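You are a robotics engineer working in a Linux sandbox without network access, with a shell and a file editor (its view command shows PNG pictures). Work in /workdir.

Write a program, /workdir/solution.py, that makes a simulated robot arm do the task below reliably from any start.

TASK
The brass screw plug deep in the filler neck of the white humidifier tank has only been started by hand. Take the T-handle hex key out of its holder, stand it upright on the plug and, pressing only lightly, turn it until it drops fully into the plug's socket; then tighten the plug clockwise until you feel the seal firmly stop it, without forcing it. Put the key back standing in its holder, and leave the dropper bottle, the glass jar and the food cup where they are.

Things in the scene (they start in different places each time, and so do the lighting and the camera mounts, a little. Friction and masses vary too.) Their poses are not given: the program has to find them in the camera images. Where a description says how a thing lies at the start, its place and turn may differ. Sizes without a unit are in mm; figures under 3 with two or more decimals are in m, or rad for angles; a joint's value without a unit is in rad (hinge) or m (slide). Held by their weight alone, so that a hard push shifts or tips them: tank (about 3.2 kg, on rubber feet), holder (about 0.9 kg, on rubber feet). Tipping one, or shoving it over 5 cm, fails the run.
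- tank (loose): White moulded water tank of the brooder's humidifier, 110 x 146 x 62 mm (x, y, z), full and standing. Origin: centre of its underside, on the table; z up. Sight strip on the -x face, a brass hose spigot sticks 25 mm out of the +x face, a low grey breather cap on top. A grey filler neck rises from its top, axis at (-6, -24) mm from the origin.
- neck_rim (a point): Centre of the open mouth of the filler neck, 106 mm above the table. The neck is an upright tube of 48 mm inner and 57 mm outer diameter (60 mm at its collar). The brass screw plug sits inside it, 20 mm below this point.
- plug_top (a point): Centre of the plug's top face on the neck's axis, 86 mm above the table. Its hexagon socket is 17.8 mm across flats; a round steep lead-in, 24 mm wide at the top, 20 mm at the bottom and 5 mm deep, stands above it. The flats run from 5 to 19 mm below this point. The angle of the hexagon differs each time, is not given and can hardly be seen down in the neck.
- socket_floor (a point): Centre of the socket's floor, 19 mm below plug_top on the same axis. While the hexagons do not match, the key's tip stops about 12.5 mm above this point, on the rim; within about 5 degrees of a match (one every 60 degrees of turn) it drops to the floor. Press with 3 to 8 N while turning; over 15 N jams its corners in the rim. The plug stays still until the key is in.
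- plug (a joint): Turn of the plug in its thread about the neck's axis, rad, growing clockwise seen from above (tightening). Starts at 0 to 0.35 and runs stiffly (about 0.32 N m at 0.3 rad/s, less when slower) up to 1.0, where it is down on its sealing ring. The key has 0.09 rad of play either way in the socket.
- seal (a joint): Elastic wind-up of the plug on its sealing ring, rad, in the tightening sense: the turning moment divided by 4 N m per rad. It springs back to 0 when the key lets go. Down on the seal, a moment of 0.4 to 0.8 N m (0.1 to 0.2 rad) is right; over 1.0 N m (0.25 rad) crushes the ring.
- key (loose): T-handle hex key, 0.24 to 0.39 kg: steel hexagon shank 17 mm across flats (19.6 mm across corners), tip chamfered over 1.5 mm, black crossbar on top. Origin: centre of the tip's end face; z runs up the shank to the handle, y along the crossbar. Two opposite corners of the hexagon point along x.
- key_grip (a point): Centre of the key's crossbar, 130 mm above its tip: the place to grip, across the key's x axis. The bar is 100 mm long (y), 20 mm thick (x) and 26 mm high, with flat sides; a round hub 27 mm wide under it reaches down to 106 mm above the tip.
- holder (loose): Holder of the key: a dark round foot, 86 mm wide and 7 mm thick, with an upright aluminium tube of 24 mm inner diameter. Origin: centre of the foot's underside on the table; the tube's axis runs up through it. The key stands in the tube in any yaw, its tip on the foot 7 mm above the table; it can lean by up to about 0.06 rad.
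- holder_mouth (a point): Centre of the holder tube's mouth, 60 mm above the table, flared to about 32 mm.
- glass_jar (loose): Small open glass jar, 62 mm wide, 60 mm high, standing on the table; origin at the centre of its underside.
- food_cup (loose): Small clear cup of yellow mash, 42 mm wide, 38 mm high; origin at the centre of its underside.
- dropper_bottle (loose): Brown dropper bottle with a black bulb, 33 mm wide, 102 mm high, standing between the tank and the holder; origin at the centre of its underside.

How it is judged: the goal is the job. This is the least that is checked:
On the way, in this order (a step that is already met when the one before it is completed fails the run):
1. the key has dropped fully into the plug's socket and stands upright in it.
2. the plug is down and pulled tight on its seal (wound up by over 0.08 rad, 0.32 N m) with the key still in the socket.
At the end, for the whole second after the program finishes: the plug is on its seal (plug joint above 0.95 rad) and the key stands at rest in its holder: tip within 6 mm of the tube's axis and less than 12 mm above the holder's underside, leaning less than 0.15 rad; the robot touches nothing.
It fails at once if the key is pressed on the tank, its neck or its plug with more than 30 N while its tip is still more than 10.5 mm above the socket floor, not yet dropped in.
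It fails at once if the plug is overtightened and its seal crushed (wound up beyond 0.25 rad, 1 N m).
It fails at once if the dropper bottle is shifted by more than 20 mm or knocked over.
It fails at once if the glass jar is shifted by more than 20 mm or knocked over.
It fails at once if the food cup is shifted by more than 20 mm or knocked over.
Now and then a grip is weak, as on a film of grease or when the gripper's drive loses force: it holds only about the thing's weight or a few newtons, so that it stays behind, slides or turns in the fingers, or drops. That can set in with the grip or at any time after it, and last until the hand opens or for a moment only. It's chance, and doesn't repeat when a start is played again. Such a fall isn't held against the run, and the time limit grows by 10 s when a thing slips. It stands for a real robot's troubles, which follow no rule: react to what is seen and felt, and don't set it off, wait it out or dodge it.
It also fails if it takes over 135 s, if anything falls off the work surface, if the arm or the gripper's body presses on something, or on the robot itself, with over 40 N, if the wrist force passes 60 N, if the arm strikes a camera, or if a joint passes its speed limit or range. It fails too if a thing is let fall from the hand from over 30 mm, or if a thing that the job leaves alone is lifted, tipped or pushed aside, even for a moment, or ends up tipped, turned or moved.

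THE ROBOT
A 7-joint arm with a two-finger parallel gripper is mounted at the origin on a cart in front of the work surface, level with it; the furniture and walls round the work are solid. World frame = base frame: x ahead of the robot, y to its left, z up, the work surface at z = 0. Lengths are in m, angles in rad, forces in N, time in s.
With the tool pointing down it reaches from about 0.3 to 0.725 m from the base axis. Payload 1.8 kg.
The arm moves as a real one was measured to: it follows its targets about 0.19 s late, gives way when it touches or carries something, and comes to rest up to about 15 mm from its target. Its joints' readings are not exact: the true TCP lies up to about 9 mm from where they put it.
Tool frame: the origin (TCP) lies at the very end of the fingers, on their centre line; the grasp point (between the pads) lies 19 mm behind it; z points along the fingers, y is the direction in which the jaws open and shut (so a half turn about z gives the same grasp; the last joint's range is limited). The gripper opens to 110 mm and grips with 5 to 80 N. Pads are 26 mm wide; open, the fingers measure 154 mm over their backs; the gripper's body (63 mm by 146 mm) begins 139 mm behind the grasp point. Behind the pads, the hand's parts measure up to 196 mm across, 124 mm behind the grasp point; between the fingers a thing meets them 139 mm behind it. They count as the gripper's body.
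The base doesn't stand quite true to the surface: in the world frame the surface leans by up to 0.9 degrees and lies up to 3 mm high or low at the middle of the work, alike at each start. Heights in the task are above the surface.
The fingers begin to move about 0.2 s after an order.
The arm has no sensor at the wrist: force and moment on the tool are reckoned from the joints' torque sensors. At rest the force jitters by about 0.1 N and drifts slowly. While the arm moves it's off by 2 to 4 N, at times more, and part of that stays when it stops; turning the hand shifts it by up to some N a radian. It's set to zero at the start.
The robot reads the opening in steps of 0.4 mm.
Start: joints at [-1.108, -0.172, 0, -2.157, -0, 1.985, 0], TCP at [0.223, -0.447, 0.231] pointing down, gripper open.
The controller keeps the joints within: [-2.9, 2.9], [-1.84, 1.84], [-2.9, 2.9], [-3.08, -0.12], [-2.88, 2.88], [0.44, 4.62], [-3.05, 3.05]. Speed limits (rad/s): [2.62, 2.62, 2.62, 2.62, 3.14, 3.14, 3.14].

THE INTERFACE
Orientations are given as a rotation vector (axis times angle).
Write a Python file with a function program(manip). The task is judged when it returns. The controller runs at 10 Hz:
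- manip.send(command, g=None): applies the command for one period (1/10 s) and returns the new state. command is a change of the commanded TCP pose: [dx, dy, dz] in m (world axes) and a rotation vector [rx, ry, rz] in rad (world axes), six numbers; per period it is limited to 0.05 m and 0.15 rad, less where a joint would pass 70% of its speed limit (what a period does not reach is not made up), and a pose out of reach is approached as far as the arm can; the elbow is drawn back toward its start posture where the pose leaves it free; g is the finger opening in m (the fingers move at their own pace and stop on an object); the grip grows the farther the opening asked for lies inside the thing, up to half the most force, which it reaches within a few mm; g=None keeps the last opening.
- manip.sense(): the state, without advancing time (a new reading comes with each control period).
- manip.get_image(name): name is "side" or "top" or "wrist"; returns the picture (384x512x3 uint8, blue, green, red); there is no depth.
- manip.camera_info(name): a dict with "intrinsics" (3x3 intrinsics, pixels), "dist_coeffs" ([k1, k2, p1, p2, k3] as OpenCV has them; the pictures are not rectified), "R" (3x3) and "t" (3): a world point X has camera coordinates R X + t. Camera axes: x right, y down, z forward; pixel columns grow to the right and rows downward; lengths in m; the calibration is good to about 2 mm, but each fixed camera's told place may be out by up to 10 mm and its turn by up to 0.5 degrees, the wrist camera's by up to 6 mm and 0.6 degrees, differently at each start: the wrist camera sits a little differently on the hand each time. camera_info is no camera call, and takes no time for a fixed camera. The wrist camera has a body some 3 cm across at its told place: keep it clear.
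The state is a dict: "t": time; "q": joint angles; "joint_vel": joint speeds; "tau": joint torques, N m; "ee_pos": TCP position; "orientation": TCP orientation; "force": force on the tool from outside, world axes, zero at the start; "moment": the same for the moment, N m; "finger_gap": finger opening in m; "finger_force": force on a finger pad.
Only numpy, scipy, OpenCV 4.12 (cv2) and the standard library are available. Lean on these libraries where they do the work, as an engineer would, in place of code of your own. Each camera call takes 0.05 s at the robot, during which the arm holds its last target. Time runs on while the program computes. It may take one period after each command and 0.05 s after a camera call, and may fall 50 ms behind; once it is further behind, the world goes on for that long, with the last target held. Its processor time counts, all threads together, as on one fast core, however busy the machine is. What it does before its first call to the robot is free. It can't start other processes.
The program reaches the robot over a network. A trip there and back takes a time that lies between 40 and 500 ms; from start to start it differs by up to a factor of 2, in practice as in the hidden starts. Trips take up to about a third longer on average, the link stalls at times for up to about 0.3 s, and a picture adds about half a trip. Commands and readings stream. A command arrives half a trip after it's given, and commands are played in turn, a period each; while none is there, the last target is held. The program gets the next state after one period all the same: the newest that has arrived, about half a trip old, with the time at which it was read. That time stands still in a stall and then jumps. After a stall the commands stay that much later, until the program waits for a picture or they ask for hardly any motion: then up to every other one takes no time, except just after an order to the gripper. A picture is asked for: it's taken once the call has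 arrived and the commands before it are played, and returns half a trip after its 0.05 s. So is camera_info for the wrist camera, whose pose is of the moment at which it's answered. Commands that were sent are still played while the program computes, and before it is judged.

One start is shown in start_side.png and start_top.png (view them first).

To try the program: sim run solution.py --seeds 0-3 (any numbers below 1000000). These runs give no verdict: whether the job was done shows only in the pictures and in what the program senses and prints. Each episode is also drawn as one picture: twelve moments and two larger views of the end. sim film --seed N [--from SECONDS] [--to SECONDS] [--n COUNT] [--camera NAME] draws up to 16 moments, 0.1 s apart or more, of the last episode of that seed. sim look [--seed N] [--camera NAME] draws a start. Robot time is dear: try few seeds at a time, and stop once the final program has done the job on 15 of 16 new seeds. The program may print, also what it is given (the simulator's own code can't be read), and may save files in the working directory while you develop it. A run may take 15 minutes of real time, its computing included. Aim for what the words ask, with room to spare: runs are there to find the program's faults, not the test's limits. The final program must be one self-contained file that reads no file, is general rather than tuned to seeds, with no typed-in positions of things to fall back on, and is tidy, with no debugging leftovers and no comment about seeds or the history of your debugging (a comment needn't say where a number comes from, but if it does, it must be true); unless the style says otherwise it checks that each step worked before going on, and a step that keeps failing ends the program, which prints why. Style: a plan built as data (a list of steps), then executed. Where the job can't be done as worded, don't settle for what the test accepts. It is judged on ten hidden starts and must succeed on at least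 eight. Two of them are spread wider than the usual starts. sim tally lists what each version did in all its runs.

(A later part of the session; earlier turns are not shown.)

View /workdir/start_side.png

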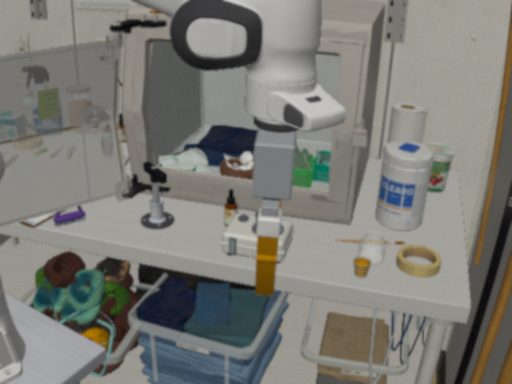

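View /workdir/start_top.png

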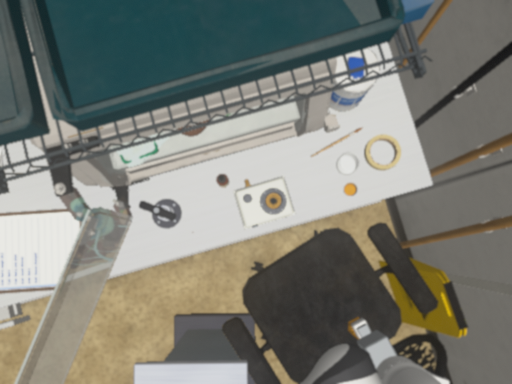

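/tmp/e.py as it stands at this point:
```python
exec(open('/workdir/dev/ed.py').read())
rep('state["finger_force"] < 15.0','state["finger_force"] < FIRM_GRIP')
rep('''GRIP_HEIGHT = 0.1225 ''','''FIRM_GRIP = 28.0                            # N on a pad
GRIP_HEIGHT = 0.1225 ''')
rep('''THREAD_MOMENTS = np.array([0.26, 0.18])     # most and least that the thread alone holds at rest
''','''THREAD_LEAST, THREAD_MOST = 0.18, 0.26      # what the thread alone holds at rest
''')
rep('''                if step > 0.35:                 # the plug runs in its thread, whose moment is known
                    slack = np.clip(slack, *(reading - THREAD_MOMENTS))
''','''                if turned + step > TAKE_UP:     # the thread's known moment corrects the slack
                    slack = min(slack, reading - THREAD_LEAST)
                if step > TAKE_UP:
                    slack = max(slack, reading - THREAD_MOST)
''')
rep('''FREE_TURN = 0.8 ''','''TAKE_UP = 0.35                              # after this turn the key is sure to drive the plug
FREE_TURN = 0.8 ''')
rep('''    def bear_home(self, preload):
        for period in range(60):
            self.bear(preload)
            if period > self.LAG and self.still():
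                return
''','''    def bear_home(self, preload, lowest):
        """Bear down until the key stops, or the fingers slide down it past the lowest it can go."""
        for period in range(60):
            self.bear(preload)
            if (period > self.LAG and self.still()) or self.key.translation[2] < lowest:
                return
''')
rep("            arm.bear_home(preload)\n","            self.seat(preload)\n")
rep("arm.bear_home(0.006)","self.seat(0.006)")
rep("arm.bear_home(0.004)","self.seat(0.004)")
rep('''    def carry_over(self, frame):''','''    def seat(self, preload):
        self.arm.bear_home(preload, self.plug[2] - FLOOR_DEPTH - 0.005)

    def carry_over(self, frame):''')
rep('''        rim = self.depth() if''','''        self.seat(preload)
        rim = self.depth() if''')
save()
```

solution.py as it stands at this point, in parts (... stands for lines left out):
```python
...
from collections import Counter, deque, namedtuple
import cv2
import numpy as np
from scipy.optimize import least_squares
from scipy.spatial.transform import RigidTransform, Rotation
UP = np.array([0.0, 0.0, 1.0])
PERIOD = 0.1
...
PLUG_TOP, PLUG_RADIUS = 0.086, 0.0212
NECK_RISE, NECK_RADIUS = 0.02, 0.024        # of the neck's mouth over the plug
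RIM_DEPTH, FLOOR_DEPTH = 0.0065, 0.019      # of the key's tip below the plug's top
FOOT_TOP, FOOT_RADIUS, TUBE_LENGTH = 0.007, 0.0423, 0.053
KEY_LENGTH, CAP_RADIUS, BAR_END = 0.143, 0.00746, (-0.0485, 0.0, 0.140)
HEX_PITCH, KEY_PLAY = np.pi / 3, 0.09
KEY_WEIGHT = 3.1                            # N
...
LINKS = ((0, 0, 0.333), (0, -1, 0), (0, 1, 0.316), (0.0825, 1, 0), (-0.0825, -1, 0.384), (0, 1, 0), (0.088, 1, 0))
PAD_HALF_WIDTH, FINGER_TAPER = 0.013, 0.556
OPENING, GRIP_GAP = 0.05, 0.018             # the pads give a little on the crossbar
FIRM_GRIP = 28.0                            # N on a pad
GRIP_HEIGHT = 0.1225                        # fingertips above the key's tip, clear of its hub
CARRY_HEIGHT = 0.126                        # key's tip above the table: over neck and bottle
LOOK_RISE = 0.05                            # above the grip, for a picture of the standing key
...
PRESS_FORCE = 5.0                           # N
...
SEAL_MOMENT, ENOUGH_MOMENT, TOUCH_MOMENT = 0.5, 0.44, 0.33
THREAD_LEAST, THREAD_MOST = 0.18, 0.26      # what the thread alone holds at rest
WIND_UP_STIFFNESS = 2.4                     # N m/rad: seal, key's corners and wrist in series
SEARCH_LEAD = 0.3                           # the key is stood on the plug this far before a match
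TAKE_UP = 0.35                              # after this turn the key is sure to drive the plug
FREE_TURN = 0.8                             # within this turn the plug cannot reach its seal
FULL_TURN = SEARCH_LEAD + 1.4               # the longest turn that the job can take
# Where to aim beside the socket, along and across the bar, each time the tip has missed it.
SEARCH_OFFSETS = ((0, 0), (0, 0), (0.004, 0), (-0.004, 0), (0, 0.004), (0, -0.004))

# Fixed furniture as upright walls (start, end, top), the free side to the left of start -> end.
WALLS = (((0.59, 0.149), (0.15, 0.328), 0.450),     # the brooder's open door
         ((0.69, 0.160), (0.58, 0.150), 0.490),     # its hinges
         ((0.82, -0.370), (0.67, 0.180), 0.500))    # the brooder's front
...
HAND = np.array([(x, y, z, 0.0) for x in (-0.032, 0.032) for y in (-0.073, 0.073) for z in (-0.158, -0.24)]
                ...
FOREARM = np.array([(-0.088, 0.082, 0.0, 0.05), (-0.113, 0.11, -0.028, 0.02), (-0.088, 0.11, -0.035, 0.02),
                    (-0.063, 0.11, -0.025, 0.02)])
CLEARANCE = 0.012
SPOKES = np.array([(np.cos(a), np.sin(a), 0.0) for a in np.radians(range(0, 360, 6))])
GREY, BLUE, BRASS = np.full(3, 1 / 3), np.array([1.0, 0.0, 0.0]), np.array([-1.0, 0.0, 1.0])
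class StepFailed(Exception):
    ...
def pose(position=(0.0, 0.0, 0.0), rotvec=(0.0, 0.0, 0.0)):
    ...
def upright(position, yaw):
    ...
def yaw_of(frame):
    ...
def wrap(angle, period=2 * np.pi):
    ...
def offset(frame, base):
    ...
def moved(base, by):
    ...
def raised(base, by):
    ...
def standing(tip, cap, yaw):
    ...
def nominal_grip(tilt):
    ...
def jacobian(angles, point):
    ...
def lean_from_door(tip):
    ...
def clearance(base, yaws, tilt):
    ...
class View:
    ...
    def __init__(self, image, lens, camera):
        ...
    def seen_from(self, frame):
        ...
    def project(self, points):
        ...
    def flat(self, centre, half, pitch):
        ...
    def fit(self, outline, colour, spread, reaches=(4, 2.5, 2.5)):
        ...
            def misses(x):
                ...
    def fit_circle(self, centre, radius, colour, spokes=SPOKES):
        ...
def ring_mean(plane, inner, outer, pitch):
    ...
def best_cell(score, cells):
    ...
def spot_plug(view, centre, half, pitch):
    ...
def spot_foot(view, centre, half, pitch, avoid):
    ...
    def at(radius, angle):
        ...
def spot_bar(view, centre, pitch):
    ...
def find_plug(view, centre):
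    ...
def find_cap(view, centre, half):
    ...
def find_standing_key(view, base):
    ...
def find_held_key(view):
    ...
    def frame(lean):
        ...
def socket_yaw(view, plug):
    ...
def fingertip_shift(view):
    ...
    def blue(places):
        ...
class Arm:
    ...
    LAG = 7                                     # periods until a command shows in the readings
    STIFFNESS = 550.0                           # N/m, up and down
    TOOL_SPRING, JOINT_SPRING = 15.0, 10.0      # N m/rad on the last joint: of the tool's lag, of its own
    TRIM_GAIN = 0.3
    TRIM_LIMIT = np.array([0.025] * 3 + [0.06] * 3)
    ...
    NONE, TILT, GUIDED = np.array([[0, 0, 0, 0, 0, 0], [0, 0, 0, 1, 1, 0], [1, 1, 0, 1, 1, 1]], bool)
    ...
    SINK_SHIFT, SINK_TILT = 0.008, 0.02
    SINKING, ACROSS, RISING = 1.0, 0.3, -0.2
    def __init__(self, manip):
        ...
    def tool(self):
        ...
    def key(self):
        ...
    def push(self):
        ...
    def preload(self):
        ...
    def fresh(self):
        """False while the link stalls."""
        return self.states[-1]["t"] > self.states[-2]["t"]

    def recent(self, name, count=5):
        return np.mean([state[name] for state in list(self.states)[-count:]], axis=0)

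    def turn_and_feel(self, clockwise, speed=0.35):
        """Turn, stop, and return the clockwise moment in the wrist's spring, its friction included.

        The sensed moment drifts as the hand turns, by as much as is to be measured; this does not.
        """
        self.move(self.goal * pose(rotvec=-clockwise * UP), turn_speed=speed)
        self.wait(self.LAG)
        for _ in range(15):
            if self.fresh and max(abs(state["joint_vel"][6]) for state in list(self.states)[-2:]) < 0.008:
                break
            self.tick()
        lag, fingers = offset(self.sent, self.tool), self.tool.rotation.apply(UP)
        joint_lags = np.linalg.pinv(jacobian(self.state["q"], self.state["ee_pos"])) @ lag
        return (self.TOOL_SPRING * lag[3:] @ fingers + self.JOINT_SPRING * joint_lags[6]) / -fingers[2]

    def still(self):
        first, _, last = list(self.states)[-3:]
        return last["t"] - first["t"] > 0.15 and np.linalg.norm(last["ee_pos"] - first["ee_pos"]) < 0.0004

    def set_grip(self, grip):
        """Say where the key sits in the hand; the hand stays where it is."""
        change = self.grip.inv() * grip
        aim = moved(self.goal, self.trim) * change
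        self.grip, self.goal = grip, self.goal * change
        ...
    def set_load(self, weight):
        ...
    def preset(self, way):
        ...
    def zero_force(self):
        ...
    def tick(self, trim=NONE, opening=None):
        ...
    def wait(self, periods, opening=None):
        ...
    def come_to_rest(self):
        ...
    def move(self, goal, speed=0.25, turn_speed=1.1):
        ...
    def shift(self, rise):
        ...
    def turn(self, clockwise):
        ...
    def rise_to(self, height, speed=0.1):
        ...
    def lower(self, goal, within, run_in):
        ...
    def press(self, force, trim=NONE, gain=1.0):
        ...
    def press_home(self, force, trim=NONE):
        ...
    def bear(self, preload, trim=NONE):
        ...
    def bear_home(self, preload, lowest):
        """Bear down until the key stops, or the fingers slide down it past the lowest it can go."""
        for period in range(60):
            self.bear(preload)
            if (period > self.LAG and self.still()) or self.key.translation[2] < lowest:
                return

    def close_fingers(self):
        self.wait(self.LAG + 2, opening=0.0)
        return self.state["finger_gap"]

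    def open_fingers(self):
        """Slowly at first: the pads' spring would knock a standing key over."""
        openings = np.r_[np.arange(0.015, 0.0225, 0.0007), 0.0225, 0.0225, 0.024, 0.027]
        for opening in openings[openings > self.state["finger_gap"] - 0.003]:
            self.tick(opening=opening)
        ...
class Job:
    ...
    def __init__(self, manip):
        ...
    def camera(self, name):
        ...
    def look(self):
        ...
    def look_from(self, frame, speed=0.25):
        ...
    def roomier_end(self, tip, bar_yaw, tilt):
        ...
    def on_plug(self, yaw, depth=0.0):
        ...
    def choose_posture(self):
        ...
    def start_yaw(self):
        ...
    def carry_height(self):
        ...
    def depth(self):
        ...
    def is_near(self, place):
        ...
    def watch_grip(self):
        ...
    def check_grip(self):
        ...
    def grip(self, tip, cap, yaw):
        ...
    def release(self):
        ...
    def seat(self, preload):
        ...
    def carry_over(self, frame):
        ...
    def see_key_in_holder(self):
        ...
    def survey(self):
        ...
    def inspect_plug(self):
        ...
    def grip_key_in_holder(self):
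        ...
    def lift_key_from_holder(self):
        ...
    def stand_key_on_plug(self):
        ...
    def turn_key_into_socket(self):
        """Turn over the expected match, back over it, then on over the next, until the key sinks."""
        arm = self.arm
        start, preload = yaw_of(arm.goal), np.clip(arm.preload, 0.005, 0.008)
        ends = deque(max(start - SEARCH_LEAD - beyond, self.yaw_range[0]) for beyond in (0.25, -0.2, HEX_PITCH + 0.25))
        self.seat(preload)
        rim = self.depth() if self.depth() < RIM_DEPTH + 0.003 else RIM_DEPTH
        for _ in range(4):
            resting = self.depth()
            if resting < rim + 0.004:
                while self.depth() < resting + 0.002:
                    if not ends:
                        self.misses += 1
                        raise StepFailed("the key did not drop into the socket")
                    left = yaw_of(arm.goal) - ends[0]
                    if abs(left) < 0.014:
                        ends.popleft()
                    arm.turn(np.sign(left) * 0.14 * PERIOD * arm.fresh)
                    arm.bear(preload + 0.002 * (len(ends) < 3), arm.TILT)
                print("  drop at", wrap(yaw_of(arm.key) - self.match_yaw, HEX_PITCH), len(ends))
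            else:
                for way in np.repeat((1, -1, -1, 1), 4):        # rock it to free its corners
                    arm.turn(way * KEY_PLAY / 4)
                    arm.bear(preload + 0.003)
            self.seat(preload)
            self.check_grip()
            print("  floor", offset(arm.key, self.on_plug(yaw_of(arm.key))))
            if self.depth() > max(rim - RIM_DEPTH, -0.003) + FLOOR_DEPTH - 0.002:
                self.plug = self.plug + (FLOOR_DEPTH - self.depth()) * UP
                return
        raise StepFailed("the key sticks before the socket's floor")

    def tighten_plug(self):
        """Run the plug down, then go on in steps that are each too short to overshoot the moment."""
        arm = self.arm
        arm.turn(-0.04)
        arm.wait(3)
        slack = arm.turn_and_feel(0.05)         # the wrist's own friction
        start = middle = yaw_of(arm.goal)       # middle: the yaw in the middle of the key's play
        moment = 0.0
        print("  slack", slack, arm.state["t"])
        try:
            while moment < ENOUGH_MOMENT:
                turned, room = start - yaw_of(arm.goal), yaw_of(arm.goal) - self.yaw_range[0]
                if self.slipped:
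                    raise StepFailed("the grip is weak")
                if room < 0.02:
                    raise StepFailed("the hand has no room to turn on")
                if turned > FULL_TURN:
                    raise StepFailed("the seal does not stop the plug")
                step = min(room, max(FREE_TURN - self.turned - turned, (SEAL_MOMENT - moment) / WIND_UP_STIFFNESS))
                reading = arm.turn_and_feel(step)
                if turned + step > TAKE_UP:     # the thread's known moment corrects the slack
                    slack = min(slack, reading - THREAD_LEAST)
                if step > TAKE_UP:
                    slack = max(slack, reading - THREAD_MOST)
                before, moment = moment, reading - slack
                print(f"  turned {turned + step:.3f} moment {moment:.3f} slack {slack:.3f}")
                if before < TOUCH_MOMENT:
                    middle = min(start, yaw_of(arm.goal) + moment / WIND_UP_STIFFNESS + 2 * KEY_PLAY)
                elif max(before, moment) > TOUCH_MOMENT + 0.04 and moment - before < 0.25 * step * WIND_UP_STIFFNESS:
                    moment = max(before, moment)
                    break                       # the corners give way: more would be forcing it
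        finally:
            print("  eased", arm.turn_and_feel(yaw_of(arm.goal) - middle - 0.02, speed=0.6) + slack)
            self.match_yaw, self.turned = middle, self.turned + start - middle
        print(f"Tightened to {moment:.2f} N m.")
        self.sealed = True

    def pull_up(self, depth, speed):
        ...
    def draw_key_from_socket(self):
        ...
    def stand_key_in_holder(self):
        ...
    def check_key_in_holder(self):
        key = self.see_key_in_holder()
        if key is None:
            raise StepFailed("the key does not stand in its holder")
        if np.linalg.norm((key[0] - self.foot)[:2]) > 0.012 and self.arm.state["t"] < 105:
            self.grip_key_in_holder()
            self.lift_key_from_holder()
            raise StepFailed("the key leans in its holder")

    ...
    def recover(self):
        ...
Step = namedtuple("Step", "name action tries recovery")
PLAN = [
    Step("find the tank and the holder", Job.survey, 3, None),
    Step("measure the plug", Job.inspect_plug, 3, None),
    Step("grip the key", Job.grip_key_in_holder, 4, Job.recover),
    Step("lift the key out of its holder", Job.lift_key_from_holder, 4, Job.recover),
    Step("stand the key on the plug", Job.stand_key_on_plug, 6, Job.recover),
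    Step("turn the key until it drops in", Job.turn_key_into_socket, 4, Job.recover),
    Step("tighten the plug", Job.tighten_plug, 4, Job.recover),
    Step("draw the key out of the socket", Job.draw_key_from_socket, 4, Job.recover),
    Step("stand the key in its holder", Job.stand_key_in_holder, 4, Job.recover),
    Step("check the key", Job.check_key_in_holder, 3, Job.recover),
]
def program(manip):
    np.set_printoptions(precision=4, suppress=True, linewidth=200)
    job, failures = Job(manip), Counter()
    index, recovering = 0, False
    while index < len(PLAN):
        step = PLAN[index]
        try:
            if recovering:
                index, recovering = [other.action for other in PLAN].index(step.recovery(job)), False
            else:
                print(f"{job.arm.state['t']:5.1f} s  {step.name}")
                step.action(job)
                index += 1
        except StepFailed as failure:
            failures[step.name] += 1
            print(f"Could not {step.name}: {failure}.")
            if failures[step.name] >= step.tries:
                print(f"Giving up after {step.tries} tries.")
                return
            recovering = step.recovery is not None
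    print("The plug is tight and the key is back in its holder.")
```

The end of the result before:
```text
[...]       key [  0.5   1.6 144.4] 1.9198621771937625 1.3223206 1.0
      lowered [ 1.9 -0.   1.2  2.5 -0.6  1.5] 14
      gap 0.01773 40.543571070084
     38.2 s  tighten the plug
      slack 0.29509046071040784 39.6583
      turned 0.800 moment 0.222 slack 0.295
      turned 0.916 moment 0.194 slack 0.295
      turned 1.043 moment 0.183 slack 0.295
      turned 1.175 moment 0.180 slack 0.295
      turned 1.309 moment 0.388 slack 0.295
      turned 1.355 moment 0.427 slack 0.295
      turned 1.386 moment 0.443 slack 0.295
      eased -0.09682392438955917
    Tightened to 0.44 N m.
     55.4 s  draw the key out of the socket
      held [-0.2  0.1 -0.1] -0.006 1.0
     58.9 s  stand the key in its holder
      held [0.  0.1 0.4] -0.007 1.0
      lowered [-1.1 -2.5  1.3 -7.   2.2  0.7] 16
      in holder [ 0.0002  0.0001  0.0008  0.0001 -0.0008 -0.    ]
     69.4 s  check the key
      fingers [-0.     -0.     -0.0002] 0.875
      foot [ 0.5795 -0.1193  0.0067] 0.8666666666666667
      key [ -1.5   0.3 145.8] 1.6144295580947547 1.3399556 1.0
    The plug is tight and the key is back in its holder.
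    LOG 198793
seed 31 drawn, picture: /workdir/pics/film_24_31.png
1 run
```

```bash
cd /workdir && cat > /tmp/e.py <<'E'
exec(open('/workdir/dev/ed.py').read())
between('    def turn_and_feel(','    def still(','''    def wrist_moment(self):
        """The clockwise moment in the last joint's spring, which bears that joint's friction too.

        The sensed moment drifts as the hand turns, by as much as is to be measured; this does not.
        """
        lag, fingers = offset(self.sent, self.tool), self.tool.rotation.apply(UP)
        joint_lags = np.linalg.pinv(jacobian(self.state["q"], self.state["ee_pos"])) @ lag
        return (self.TOOL_SPRING * lag[3:] @ fingers + self.JOINT_SPRING * joint_lags[6]) / -fingers[2]

''')
rep('''    def close_fingers(self):
        self.wait(self.LAG + 2, opening=0.0)
        return self.state["finger_gap"]
''','''    def turn_and_feel(self, clockwise, speed=0.35):
        """Turn, and return the wrist's moment once the hand has followed and stopped."""
        self.move(self.goal * pose(rotvec=-clockwise * UP), turn_speed=speed)
        self.wait(self.LAG)
        for _ in range(15):
            stopped = max(abs(state["joint_vel"][6]) for state in list(self.states)[-2:]) < 0.008
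            if self.fresh and stopped and abs(self.wrist_moment()) < 1.1:
                break
            self.tick()
        return self.wrist_moment()

    def close_fingers(self):
        for _ in range(20):
            self.tick(opening=0.0)
            if self.state["finger_force"] > 5.0:
                break
        self.wait(2)
        return self.state["finger_gap"]
''')
save()
open('/workdir/dev/solution_debug.py','w').write(s)
import re
rep('''            print("  eased", arm.turn_and_feel(yaw_of(arm.goal) - middle - 0.02, speed=0.6) + slack)
''','''            arm.turn_and_feel(yaw_of(arm.goal) - middle - 0.02, speed=0.6)
''')
s=re.sub(r'^ *print\(f?"  .*\n','',s,flags=re.M)
rep('''    np.set_printoptions(precision=4, suppress=True, linewidth=200)
''','')
rep('''                self.plug = self.plug + (FLOOR_DEPTH - self.depth()) * UP
''','''                print(f"The key has dropped {1000 * (self.depth() - rim):.1f} mm onto the socket's floor.")
                self.plug = self.plug + (FLOOR_DEPTH - self.depth()) * UP
''')
rep('''        if np.linalg.norm((key[0] - self.foot)[:2]) > 0.012 and self.arm.state["t"] < 105:
''','''        lean = np.linalg.norm((key[0] - self.foot)[:2]) / KEY_LENGTH
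        print(f"The key stands in its holder, leaning by {lean:.2f} rad.")
        if lean > 0.085 and self.arm.state["t"] < LAST_TRY_TIME:
''')
rep('''# Where to aim beside''','''LAST_TRY_TIME = 105.0                       # s; any later, there is no time to stand the key again
# Where to aim beside''')
save()
E
python3 /tmp/e.py; sed -n 1,66p solution.py; sed -n '/^class Arm/,$p' solution.py | head -330
```

```bash
cd /workdir && sed -n '/^class Arm/,$p' solution.py | tail -n +331; awk 'length>120{print FILENAME": "FNR": "length}' solution.py; python3 -m pyflakes solution.py 2>&1 | head
```

```text
"""Tighten the humidifier tank's screw plug with the T-handle hex key, then put the key back.

The overhead camera finds the plug and the key roughly; the wrist camera, calibrated on the
fingertips, measures them exactly. All motions are given for the key's frame: origin at its tip,
z up the shank, x along the crossbar toward the wrist camera. The job is the list PLAN at the end.
"""
from collections import Counter, deque, namedtuple

import cv2
import numpy as np
from scipy.optimize import least_squares
from scipy.spatial.transform import RigidTransform, Rotation

UP = np.array([0.0, 0.0, 1.0])
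PERIOD = 0.1

# The things (m, rad). Radii and the bar's end are those of the outlines that show in the pictures.
PLUG_TOP, PLUG_RADIUS = 0.086, 0.0212
NECK_RISE, NECK_RADIUS = 0.02, 0.024        # of the neck's mouth over the plug
RIM_DEPTH, FLOOR_DEPTH = 0.0065, 0.019      # of the key's tip below the plug's top
FOOT_TOP, FOOT_RADIUS, TUBE_LENGTH = 0.007, 0.0423, 0.053
KEY_LENGTH, CAP_RADIUS, BAR_END = 0.143, 0.00746, (-0.0485, 0.0, 0.140)
HEX_PITCH, KEY_PLAY = np.pi / 3, 0.09
KEY_WEIGHT = 3.1                            # N

# The arm's links (length, twist in quarter turns, offset), and the hand.
LINKS = ((0, 0, 0.333), (0, -1, 0), (0, 1, 0.316), (0.0825, 1, 0), (-0.0825, -1, 0.384), (0, 1, 0), (0.088, 1, 0))
PAD_HALF_WIDTH, FINGER_TAPER = 0.013, 0.556
OPENING, GRIP_GAP = 0.05, 0.018             # the pads give a little on the crossbar
FIRM_GRIP = 28.0                            # N on a pad
GRIP_HEIGHT = 0.1225                        # fingertips above the key's tip, clear of its hub
CARRY_HEIGHT = 0.126                        # key's tip above the table: over neck and bottle
LOOK_RISE = 0.05                            # above the grip, for a picture of the standing key

# The job.
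PRESS_FORCE = 5.0                           # N
# Moments in N m. Not far above the one aimed at, the key's corners ride over the socket's flats.
SEAL_MOMENT, ENOUGH_MOMENT, TOUCH_MOMENT = 0.5, 0.44, 0.33
THREAD_LEAST, THREAD_MOST = 0.18, 0.26      # what the thread alone holds at rest
WIND_UP_STIFFNESS = 2.4                     # N m/rad: seal, key's corners and wrist in series
SEARCH_LEAD = 0.3                           # the key is stood on the plug this far before a match
TAKE_UP = 0.35                              # after this turn the key is sure to drive the plug
FREE_TURN = 0.8                             # within this turn the plug cannot reach its seal
FULL_TURN = SEARCH_LEAD + 1.4               # the longest turn that the job can take
LAST_TRY_TIME = 105.0                       # s; any later, there is no time to stand the key again
# Where to aim beside the socket, along and across the bar, each time the tip has missed it.
SEARCH_OFFSETS = ((0, 0), (0, 0), (0.004, 0), (-0.004, 0), (0, 0.004), (0, -0.004))

# Fixed furniture as upright walls (start, end, top), the free side to the left of start -> end.
WALLS = (((0.59, 0.149), (0.15, 0.328), 0.450),     # the brooder's open door
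         ((0.69, 0.160), (0.58, 0.150), 0.490),     # its hinges
         ((0.82, -0.370), (0.67, 0.180), 0.500))    # the brooder's front
# The hand as balls (x, y, z, radius) in the tool frame: body, camera and wrist.
HAND = np.array([(x, y, z, 0.0) for x in (-0.032, 0.032) for y in (-0.073, 0.073) for z in (-0.158, -0.24)]
                + [(0.066, 0.004, -0.22, 0.022), (0.045, 0.045, -0.27, 0.035), (0.0, 0.0, -0.29, 0.05)])
# The forearm's bulge as balls about the wrist: outward from the base, to the left, up, radius.
FOREARM = np.array([(-0.088, 0.082, 0.0, 0.05), (-0.113, 0.11, -0.028, 0.02), (-0.088, 0.11, -0.035, 0.02),
                    (-0.063, 0.11, -0.025, 0.02)])
CLEARANCE = 0.012

SPOKES = np.array([(np.cos(a), np.sin(a), 0.0) for a in np.radians(range(0, 360, 6))])
GREY, BLUE, BRASS = np.full(3, 1 / 3), np.array([1.0, 0.0, 0.0]), np.array([-1.0, 0.0, 1.0])


class StepFailed(Exception):
    """A step's check did not pass."""
class Arm:
    """Moves the key's frame, trimming out the soft arm's sag and joint friction."""

    LAG = 7                                     # periods until a command shows in the readings
    STIFFNESS = 550.0                           # N/m, up and down
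    TOOL_SPRING, JOINT_SPRING = 15.0, 10.0      # N m/rad on the last joint: of the tool's lag, of its own
    TRIM_GAIN = 0.3
    TRIM_LIMIT = np.array([0.025] * 3 + [0.06] * 3)
    # The axes to trim: none, only the tilt, or all but the height.
    NONE, TILT, GUIDED = np.array([[0, 0, 0, 0, 0, 0], [0, 0, 0, 1, 1, 0], [1, 1, 0, 1, 1, 1]], bool)
    # Friction draws a sinking key inward and tilts it; a share of that applies to the other ways.
    SINK_SHIFT, SINK_TILT = 0.008, 0.02
    SINKING, ACROSS, RISING = 1.0, 0.3, -0.2

    def __init__(self, manip):
        self.manip, self.state = manip, manip.sense()
        self.grip = nominal_grip(0.0)
        self.sent, self.goal = self.tool, self.key
        self.trim = np.zeros(6)
        self.aims = deque([self.goal] * self.LAG, self.LAG)
        self.states = deque([self.state] * 5, 5)
        self.rest_force = np.zeros(3)
        self.watch = None                       # a check to run after every period

    @property
    def tool(self):
        return pose(self.state["ee_pos"], self.state["orientation"])

    @property
    def key(self):
        return self.tool * self.grip

    @property
    def push(self):
        """The force with which the key presses down."""
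        return self.recent("force", 2)[2] - self.rest_force[2]

    @property
    def preload(self):
        """How far the goal lies below the key."""
        return self.key.translation[2] - self.goal.translation[2]

    @property
    def fresh(self):
        """False while the link stalls."""
        return self.states[-1]["t"] > self.states[-2]["t"]

    def recent(self, name, count=5):
        return np.mean([state[name] for state in list(self.states)[-count:]], axis=0)

    def wrist_moment(self):
        """The clockwise moment in the last joint's spring, which bears that joint's friction too.

        The sensed moment drifts as the hand turns, by as much as is to be measured; this does not.
        """
        lag, fingers = offset(self.sent, self.tool), self.tool.rotation.apply(UP)
        joint_lags = np.linalg.pinv(jacobian(self.state["q"], self.state["ee_pos"])) @ lag
        return (self.TOOL_SPRING * lag[3:] @ fingers + self.JOINT_SPRING * joint_lags[6]) / -fingers[2]

    def still(self):
        first, _, last = list(self.states)[-3:]
        return last["t"] - first["t"] > 0.15 and np.linalg.norm(last["ee_pos"] - first["ee_pos"]) < 0.0004

    def set_grip(self, grip):
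        """Say where the key sits in the hand; the hand stays where it is."""
        change = self.grip.inv() * grip
        aim = moved(self.goal, self.trim) * change
        self.grip, self.goal = grip, self.goal * change
        self.trim = offset(aim, self.goal)
        self.aims = deque([old * change for old in self.aims], self.LAG)

    def set_load(self, weight):
        self.trim[2] = weight / self.STIFFNESS

    def preset(self, way):
        """Start the trim from what friction does on the way down, across or up."""
        outward = self.goal.translation * [1, 1, 0] / np.linalg.norm(self.goal.translation[:2])
        lead = way * np.r_[self.SINK_SHIFT * outward, self.SINK_TILT * np.cross(outward, UP)]
        self.trim = np.where(self.GUIDED, lead, self.trim)

    def zero_force(self):
        self.rest_force = self.recent("force")

    def tick(self, trim=NONE, opening=None):
        """Send the goal for one period, correcting the chosen axes."""
        wanted = np.clip(offset(self.aims[0], self.key), -self.TRIM_LIMIT, self.TRIM_LIMIT)
        self.trim += self.TRIM_GAIN * self.fresh * trim * (wanted - self.trim)
        self.aims.append(moved(self.goal, self.trim))
        target = self.aims[-1] * self.grip.inv()
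        self.state = self.manip.send(offset(target, self.sent), opening)
        self.sent = target
        self.states.append(self.state)
        if self.watch:
            self.watch()

    def wait(self, periods, opening=None):
        for _ in range(periods):
            self.tick(opening=opening)

    def come_to_rest(self):
        self.wait(self.LAG - 2)
        for _ in range(15):
            if self.still():
                return
            self.tick()

    def move(self, goal, speed=0.25, turn_speed=1.1):
        start, way = self.goal, offset(goal, self.goal)
        time = max(np.linalg.norm(way[:3]) / speed, np.linalg.norm(way[3:]) / turn_speed) * np.pi / 2
        for phase in np.linspace(0, np.pi, int(time / PERIOD) + 3)[1:]:
            self.goal = moved(start, way * (1 - np.cos(phase)) / 2)
            self.tick()

    def shift(self, rise):
        self.goal = raised(self.goal, rise)

    def turn(self, clockwise):
        self.goal = self.goal * pose(rotvec=-clockwise * UP)

    def rise_to(self, height, speed=0.1):
        self.preset(self.RISING)
        self.move(raised(self.goal, max(height - self.goal.translation[2], 0.0)), speed)

    def lower(self, goal, within, run_in):
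        """Sink onto a goal, never rising, as only then is the friction steady. Returns the miss."""
        self.zero_force()
        self.preset(self.SINKING)
        self.move(raised(goal, run_in), speed=0.08)
        self.wait(3)
        for _ in range(60):
            error = offset(self.key, goal)
            miss, height = np.linalg.norm(error[:2]), error[2]
            held_up = self.push > 8.0 or self.goal.translation[2] < goal.translation[2] - 0.014
            if held_up or (height < 0.0015 and miss < within):
                break
            under_way = self.aims[1].translation[2] - self.aims[-1].translation[2]
            self.shift(-self.fresh * np.clip(0.3 * (height - under_way), 0.0, 0.0012))
            self.tick(self.GUIDED)
        return max(miss, height)

    def press(self, force, trim=NONE, gain=1.0):
        """One period of sinking or rising toward pressing the key down with this force."""
        rate = gain * (self.push - force) / self.STIFFNESS
        self.shift(PERIOD * self.fresh * np.clip(rate, -0.03 * (self.preload < 0.025), 0.03))
        self.tick(trim)

    def press_home(self, force, trim=NONE):
        """Press until the key bears on something."""
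        for period in range(60):
            self.press(force, trim)
            if period > 3 and self.push > force - 1.2 and self.still():
                return

    def bear(self, preload, trim=NONE):
        """One period of pressing by the arm's spring alone: the force readings drift in a turn."""
        self.shift(self.preload - preload)
        self.tick(trim)

    def bear_home(self, preload, lowest):
        """Bear down until the key stops, or the fingers slide down it past the lowest it can go."""
        for period in range(60):
            self.bear(preload)
            if (period > self.LAG and self.still()) or self.key.translation[2] < lowest:
                return

    def turn_and_feel(self, clockwise, speed=0.35):
        """Turn, and return the wrist's moment once the hand has followed and stopped."""
        self.move(self.goal * pose(rotvec=-clockwise * UP), turn_speed=speed)
        self.wait(self.LAG)
        for _ in range(15):
            stopped = max(abs(state["joint_vel"][6]) for state in list(self.states)[-2:]) < 0.008
            if self.fresh and stopped and abs(self.wrist_moment()) < 1.1:
                break
            self.tick()
        return self.wrist_moment()

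    def close_fingers(self):
        for _ in range(20):
            self.tick(opening=0.0)
            if self.state["finger_force"] > 5.0:
                break
        self.wait(2)
        return self.state["finger_gap"]

    def open_fingers(self):
        """Slowly at first: the pads' spring would knock a standing key over."""
        openings = np.r_[np.arange(0.015, 0.0225, 0.0007), 0.0225, 0.0225, 0.024, 0.027]
        for opening in openings[openings > self.state["finger_gap"] - 0.003]:
            self.tick(opening=opening)
        self.wait(3, opening=OPENING)


# ---------------------------------------------------------------- the job

class Job:
    """What is known of the scene, and the steps that work on it."""

    def __init__(self, manip):
        self.manip, self.arm = manip, Arm(manip)
        self.lens, camera = self.camera("wrist")
        self.mount = self.arm.tool.inv() * camera
        self.plug = self.foot = None            # centres of the plug's top and of the holder's foot
        self.bar_yaw = None                     # the key's yaw in the holder
        self.match_yaw = None                   # a yaw at which it fits the socket
        self.tilt = self.yaw_range = None       # the hand's lean; the yaws with room over the neck
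        self.extra_room = 0.0                   # asked for at the holder after the arm has been held up
        self.holding = self.slipped = False
        self.misses = 0                         # times that the tip has missed the socket
        self.turned = 0.0                       # how far the plug has been turned, at most
        self.sealed = False

    # ---- looking and planning

    def camera(self, name):
        info = self.manip.camera_info(name)
        lens = np.array(info["intrinsics"], float), np.array(info["dist_coeffs"], float)
        return lens, RigidTransform.from_components(info["t"], Rotation.from_matrix(info["R"])).inv()

    def look(self):
        image = self.manip.get_image("wrist")
        self.arm.state = self.manip.sense()
        return View(image, self.lens, self.arm.tool * self.mount)

    def look_from(self, frame, speed=0.25):
        """Take the open hand there, put the camera's mount right by the fingertips, and look."""
        arm = self.arm
        if arm.goal.translation[2] < frame.translation[2]:
            arm.rise_to(frame.translation[2])
        arm.preset(arm.ACROSS)
        arm.move(frame, speed)
        arm.come_to_rest()
        view = self.look()
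        shift, share = fingertip_shift(view.seen_from(arm.tool))
        if share > 0.7:
            self.mount = pose(-shift) * self.mount
        return View(view.image, self.lens, arm.tool * self.mount)

    def roomier_end(self, tip, bar_yaw, tilt):
        """Of the two ways to hold a standing key: the yaw with room for the hand, and that room."""
        ends = wrap(bar_yaw, np.pi) + np.pi * np.arange(-1, 2)
        room = np.minimum(clearance(pose(tip), ends, tilt), clearance(pose(tip + 0.06 * UP), ends, tilt))
        best = np.argmax(np.minimum(room, CLEARANCE) - 0.001 * np.abs(ends - yaw_of(self.arm.goal)))
        return ends[best], room[best]

    def on_plug(self, yaw, depth=0.0):
        return pose(self.plug - depth * UP, lean_from_door(self.plug)) * pose(rotvec=yaw * UP)

    def choose_posture(self):
        """Tilt the hand only as far as the furniture demands, at the holder and for a turn over the neck."""
        yaws = np.arange(-3.1, 1.6, 0.025)
        length = round(FULL_TURN / 0.025) + 2
        # A sweep that does not start just before a match takes a second stroke.
        phase = 0.0 if self.match_yaw is None else (yaws[length - 1:] - self.match_yaw - SEARCH_LEAD) % HEX_PITCH
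        options = []
        for tilt in (0.0, 0.07, 0.15, 0.3, 0.45):
            bar_yaw, at_holder = self.roomier_end(self.foot, self.bar_yaw, tilt)
            at_neck = np.minimum(clearance(self.on_plug(0.0, FLOOR_DEPTH), yaws, tilt), CLEARANCE)
            rooms = np.lib.stride_tricks.sliding_window_view(at_neck, length).min(1)
            scores = rooms - 0.008 * (phase > 0.025)
            first = scores.argmax()
            blocked = np.r_[-1, np.flatnonzero(at_neck < rooms[first]), len(yaws)]
            free = yaws[blocked[blocked < first].max() + 1], yaws[blocked[blocked > first].min() - 1]
            options.append((min(scores[first], at_holder - self.extra_room) - 0.02 * tilt, tilt, bar_yaw, free))
        _, self.tilt, self.bar_yaw, self.yaw_range = max(options)
        self.arm.set_grip(nominal_grip(self.tilt))

    def start_yaw(self):
        """Where to begin the turn, with as much of the full turn free as can be."""
        low, high = self.yaw_range
        starts = self.match_yaw + SEARCH_LEAD + HEX_PITCH * np.arange(-8, 8)
        starts = starts[starts <= high]
        roomy = starts[starts - FULL_TURN >= low]
        return min(roomy, key=lambda yaw: abs(yaw - FULL_TURN / 2 - self.bar_yaw)) if len(roomy) else starts.max()

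    def carry_height(self):
        return max(self.plug[2] - PLUG_TOP, self.foot[2] - FOOT_TOP) + CARRY_HEIGHT

    def depth(self):
        return self.plug[2] - self.arm.key.translation[2]

    def is_near(self, place):
        return np.linalg.norm((self.arm.key.translation - place)[:2]) < 0.03

    # ---- holding the key

    def watch_grip(self):
        state = self.arm.state
        if state["finger_gap"] < GRIP_GAP - 0.006:
            self.holding, self.arm.watch = False, None
            raise StepFailed("the key has left the fingers")
        if state["finger_gap"] > GRIP_GAP + 0.004 or state["finger_force"] < FIRM_GRIP:
            self.slipped = True

    def check_grip(self):
        """Look at the held key, and allow for it if it has moved in the fingers."""
        key = find_held_key(self.look().seen_from(self.arm.key))
        if key is None:
            self.slipped = True
            return
        cap_shift = key.apply(KEY_LENGTH * UP) - KEY_LENGTH * UP
        if np.abs(cap_shift).max() > 0.0035 or key.rotation.magnitude() > 0.05:
            print("The key has slipped in the fingers.")
            self.slipped = True
        else:
            key = pose(key.translation / 2, key.rotation.as_rotvec() / 2)
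        self.arm.set_grip(self.arm.grip * key)

    def grip(self, tip, cap, yaw):
        arm = self.arm
        key = standing(tip, cap, yaw)
        arm.move(raised(key, 0.038), speed=0.1)
        if arm.lower(key, 0.002, run_in=0.016) > 0.004:
            self.extra_room += 0.015
            raise StepFailed("the hand does not reach the key's crossbar")
        gap = arm.close_fingers()
        if abs(gap - GRIP_GAP) > 0.0015:
            raise StepFailed(f"the fingers closed to {gap * 1000:.0f} mm, not on the crossbar")
        # The jaws centre the key across its bar; along it, it stays where it stood.
        held = arm.key.inv() * key
        arm.set_grip(arm.grip * pose(held.translation * [1, 0, 1], held.rotation.as_rotvec() * [0, 1, 0]))
        arm.set_load(KEY_WEIGHT)
        self.holding, self.slipped, arm.watch = True, False, self.watch_grip

    def release(self):
        arm = self.arm
        self.holding, arm.watch = False, None
        arm.open_fingers()
        arm.shift(arm.preload)
        arm.set_load(0.0)
        arm.rise_to(arm.goal.translation[2] + 0.035)
```

```text
        arm.set_grip(nominal_grip(self.tilt))

    def seat(self, preload):
        self.arm.bear_home(preload, self.plug[2] - FLOOR_DEPTH - 0.005)

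    def carry_over(self, frame):
        arm = self.arm
        arm.preset(arm.ACROSS)
        arm.move(raised(frame, self.carry_height() - frame.translation[2]))
        arm.wait(2)
        self.check_grip()

    def see_key_in_holder(self):
        view = self.look_from(upright(self.foot + LOOK_RISE * UP, self.bar_yaw))
        guess, _ = spot_foot(view, self.foot, 0.085, 0.0015, self.plug)
        foot, share = view.fit_circle(guess, FOOT_RADIUS, GREY)
        if share < 0.45:
            raise StepFailed("the wrist camera does not show the holder")
        self.foot = foot
        return find_standing_key(view, foot)

    # ---- the steps

    def survey(self):
        view = View(self.manip.get_image("top"), *self.camera("top"))
        middle, half = np.array([0.55, -0.1, 0.0]), 0.38    # the part of the table within reach
        self.plug, plug_score = spot_plug(view, middle + PLUG_TOP * UP, half, 0.003)
        self.foot, foot_score = spot_foot(view, middle + FOOT_TOP * UP, half, 0.003, self.plug)
        _, self.bar_yaw, bar_score = spot_bar(view, self.foot + (KEY_LENGTH - 0.005) * UP, 0.002)
        if plug_score < 0.15 or foot_score < 0.25 or bar_score < 0.2:
            raise StepFailed("the overhead camera does not show the plug, the holder and the key")
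        self.choose_posture()
        self.arm.tick(opening=OPENING)

    def inspect_plug(self):
        low, high = self.yaw_range
        yaw = np.clip(self.bar_yaw + FULL_TURN / 2, low + FULL_TURN / 2, high - FULL_TURN / 2)
        view = self.look_from(upright(self.plug - 0.005 * UP, yaw), speed=0.35)
        plug, share = find_plug(view, self.plug)
        if share < 0.6 or abs(plug[2] - PLUG_TOP) > 0.02:
            raise StepFailed("the wrist camera does not show the plug clearly")
        self.plug, self.match_yaw = plug, socket_yaw(view, plug)

    def grip_key_in_holder(self):
        key = self.see_key_in_holder()
        if key is None:
            raise StepFailed("the key does not stand in its holder")
        cap, self.bar_yaw = key
        self.choose_posture()
        # An upright key stands somewhere under its cap; a leaning one has its tip at the far wall.
        aside = (cap - self.foot) * [1, 1, 0]
        tip = self.foot + aside * np.interp(np.linalg.norm(aside), (0.004, 0.009, 0.015), (0.5, 0.0, -0.18))
        self.grip(tip, cap, self.bar_yaw)

    def lift_key_from_holder(self):
        arm = self.arm
        arm.preset(arm.RISING)
        arm.move(upright(self.foot + 0.03 * UP, self.bar_yaw), speed=0.06)
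        arm.wait(2)
        self.check_grip()
        if self.slipped:
            raise StepFailed("the grip is weak")
        arm.rise_to(self.carry_height(), speed=0.15)
        arm.wait(2)

    def stand_key_on_plug(self):
        arm, socket = self.arm, self.on_plug(self.start_yaw())
        self.carry_over(socket)
        beside = SEARCH_OFFSETS[self.misses % len(SEARCH_OFFSETS)]
        if arm.lower(socket * pose((*beside, 0.003)), 0.0012, run_in=0.014) > 0.003:
            raise StepFailed("the key does not come to rest over the socket")
        arm.zero_force()
        for _ in range(30):
            if self.depth() > 0.001 or arm.push > 2.0:
                break
            arm.press(PRESS_FORCE, arm.GUIDED)
        arm.press_home(PRESS_FORCE, arm.TILT)
        if self.depth() < 0.002:
            self.misses += 1
            raise StepFailed("the key's tip missed the socket's lead-in")

    def turn_key_into_socket(self):
        """Turn over the expected match, back over it, then on over the next, until the key sinks."""
        arm = self.arm
        start, preload = yaw_of(arm.goal), np.clip(arm.preload, 0.005, 0.008)
        ends = deque(max(start - SEARCH_LEAD - beyond, self.yaw_range[0]) for beyond in (0.25, -0.2, HEX_PITCH + 0.25))
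        self.seat(preload)
        rim = self.depth() if self.depth() < RIM_DEPTH + 0.003 else RIM_DEPTH
        for _ in range(4):
            resting = self.depth()
            if resting < rim + 0.004:
                while self.depth() < resting + 0.002:
                    if not ends:
                        self.misses += 1
                        raise StepFailed("the key did not drop into the socket")
                    left = yaw_of(arm.goal) - ends[0]
                    if abs(left) < 0.014:
                        ends.popleft()
                    arm.turn(np.sign(left) * 0.14 * PERIOD * arm.fresh)
                    arm.bear(preload + 0.002 * (len(ends) < 3), arm.TILT)
            else:
                for way in np.repeat((1, -1, -1, 1), 4):        # rock it to free its corners
                    arm.turn(way * KEY_PLAY / 4)
                    arm.bear(preload + 0.003)
            self.seat(preload)
            self.check_grip()
            if self.depth() > max(rim - RIM_DEPTH, -0.003) + FLOOR_DEPTH - 0.002:
                print(f"The key has dropped {1000 * (self.depth() - rim):.1f} mm onto the socket's floor.")
                self.plug = self.plug + (FLOOR_DEPTH - self.depth()) * UP
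                return
        raise StepFailed("the key sticks before the socket's floor")

    def tighten_plug(self):
        """Run the plug down, then go on in steps that are each too short to overshoot the moment."""
        arm = self.arm
        arm.turn(-0.04)
        arm.wait(3)
        slack = arm.turn_and_feel(0.05)         # the wrist's own friction
        start = middle = yaw_of(arm.goal)       # middle: the yaw in the middle of the key's play
        moment = 0.0
        try:
            while moment < ENOUGH_MOMENT:
                turned, room = start - yaw_of(arm.goal), yaw_of(arm.goal) - self.yaw_range[0]
                if self.slipped:
                    raise StepFailed("the grip is weak")
                if room < 0.02:
                    raise StepFailed("the hand has no room to turn on")
                if turned > FULL_TURN:
                    raise StepFailed("the seal does not stop the plug")
                step = min(room, max(FREE_TURN - self.turned - turned, (SEAL_MOMENT - moment) / WIND_UP_STIFFNESS))
                reading = arm.turn_and_feel(step)
                if turned + step > TAKE_UP:     # the thread's known moment corrects the slack
                    slack = min(slack, reading - THREAD_LEAST)
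                if step > TAKE_UP:
                    slack = max(slack, reading - THREAD_MOST)
                before, moment = moment, reading - slack
                if before < TOUCH_MOMENT:
                    middle = min(start, yaw_of(arm.goal) + moment / WIND_UP_STIFFNESS + 2 * KEY_PLAY)
                elif max(before, moment) > TOUCH_MOMENT + 0.04 and moment - before < 0.25 * step * WIND_UP_STIFFNESS:
                    moment = max(before, moment)
                    break                       # the corners give way: more would be forcing it
        finally:
            arm.turn_and_feel(yaw_of(arm.goal) - middle - 0.02, speed=0.6)
            self.match_yaw, self.turned = middle, self.turned + start - middle
        print(f"Tightened to {moment:.2f} N m.")
        self.sealed = True

    def pull_up(self, depth, speed):
        """Draw the key up to this depth, gently; if it binds, rock it to free its corners."""
        arm, rocked = self.arm, 0
        for _ in range(70):
            if self.depth() < depth:
                arm.turn(wrap(yaw_of(arm.goal) - yaw_of(arm.key)) * (rocked > 0))
                return
            if arm.push < -KEY_WEIGHT - 6.0:
                arm.turn(-0.02 * np.cos(rocked * np.pi / 20))
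                rocked += 1
            arm.shift(speed * PERIOD * arm.fresh * (arm.push > -KEY_WEIGHT - 9.0))
            arm.tick()
        raise StepFailed("the key sticks in the socket")

    def draw_key_from_socket(self):
        arm = self.arm
        arm.preset(arm.RISING)
        pressing = max(arm.preload, 0.0)
        arm.rest_force = arm.recent("force") - 0.7 * pressing * arm.STIFFNESS * UP
        arm.shift(pressing)
        self.pull_up(self.depth() - 0.002, 0.01)
        arm.wait(2)
        self.check_grip()
        if self.slipped:
            raise StepFailed("the grip is weak")
        self.pull_up(RIM_DEPTH, 0.025)
        arm.rise_to(self.carry_height())
        arm.wait(3)

    def stand_key_in_holder(self):
        arm = self.arm
        if not self.is_near(self.foot) or arm.key.translation[2] > self.foot[2] + TUBE_LENGTH:
            self.carry_over(upright(self.foot, self.bar_yaw))
            arm.lower(upright(self.foot + (TUBE_LENGTH + 0.004) * UP, self.bar_yaw), 0.003, run_in=0.012)
            arm.zero_force()
        else:
            arm.preset(arm.SINKING)
            arm.zero_force()
        for _ in range(60):
            height = arm.key.translation[2] - self.foot[2]
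            if height < 0.016:
                break
            arm.press(KEY_WEIGHT + 2, arm.GUIDED, gain=2.0)
        arm.press_home(KEY_WEIGHT + 0.5, arm.GUIDED)
        if arm.key.translation[2] - self.foot[2] > 0.02:
            raise StepFailed("the key does not go down into the holder")
        self.release()

    def check_key_in_holder(self):
        key = self.see_key_in_holder()
        if key is None:
            raise StepFailed("the key does not stand in its holder")
        lean = np.linalg.norm((key[0] - self.foot)[:2]) / KEY_LENGTH
        print(f"The key stands in its holder, leaning by {lean:.2f} rad.")
        if lean > 0.085 and self.arm.state["t"] < LAST_TRY_TIME:
            self.grip_key_in_holder()
            self.lift_key_from_holder()
            raise StepFailed("the key leans in its holder")

    # ---- after a failed step

    def recover(self):
        """Bring the key back under control; returns the step to go on from."""
        arm = self.arm
        in_socket = self.is_near(self.plug) and self.depth() > RIM_DEPTH + 0.002
        if self.holding and not self.slipped:
            if in_socket:
                self.draw_key_from_socket()
            arm.rise_to(self.carry_height())
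            arm.wait(3)
            return Job.stand_key_in_holder if self.sealed else Job.stand_key_on_plug
        if self.holding and not in_socket:
            if not self.is_near(self.foot):
                arm.rise_to(self.carry_height())
                arm.wait(3)
            self.stand_key_in_holder()
        else:
            if self.holding:
                arm.preset(arm.SINKING)
                self.seat(0.004)
            self.release()
        if self.is_near(self.plug):
            floor, yaw = self.plug - FLOOR_DEPTH * UP, yaw_of(arm.goal)
            key = find_standing_key(self.look_from(upright(floor + LOOK_RISE * UP, yaw)), floor)
            if key is not None:
                cap, yaw = key[0], self.roomier_end(floor, key[1], self.tilt)[0]
                self.grip(floor, cap, yaw)
                arm.move(self.on_plug(yaw, FLOOR_DEPTH))
                self.seat(0.006)
                return Job.draw_key_from_socket if self.sealed else Job.tighten_plug
        return Job.check_key_in_holder if self.sealed else Job.grip_key_in_holder


Step = namedtuple("Step", "name action tries recovery")

PLAN = [
    Step("find the tank and the holder", Job.survey, 3, None),
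    Step("measure the plug", Job.inspect_plug, 3, None),
    Step("grip the key", Job.grip_key_in_holder, 4, Job.recover),
    Step("lift the key out of its holder", Job.lift_key_from_holder, 4, Job.recover),
    Step("stand the key on the plug", Job.stand_key_on_plug, 6, Job.recover),
    Step("turn the key until it drops in", Job.turn_key_into_socket, 4, Job.recover),
    Step("tighten the plug", Job.tighten_plug, 4, Job.recover),
    Step("draw the key out of the socket", Job.draw_key_from_socket, 4, Job.recover),
    Step("stand the key in its holder", Job.stand_key_in_holder, 4, Job.recover),
    Step("check the key", Job.check_key_in_holder, 3, Job.recover),
]


def program(manip):
    job, failures = Job(manip), Counter()
    index, recovering = 0, False
    while index < len(PLAN):
        step = PLAN[index]
        try:
            if recovering:
                index, recovering = [other.action for other in PLAN].index(step.recovery(job)), False
            else:
                print(f"{job.arm.state['t']:5.1f} s  {step.name}")
                step.action(job)
                index += 1
        except StepFailed as failure:
            failures[step.name] += 1
            print(f"Could not {step.name}: {failure}.")
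            if failures[step.name] >= step.tries:
                print(f"Giving up after {step.tries} tries.")
                return
            recovering = step.recovery is not None
    print("The plug is tight and the key is back in its holder.")
solution.py: 322: 121
```

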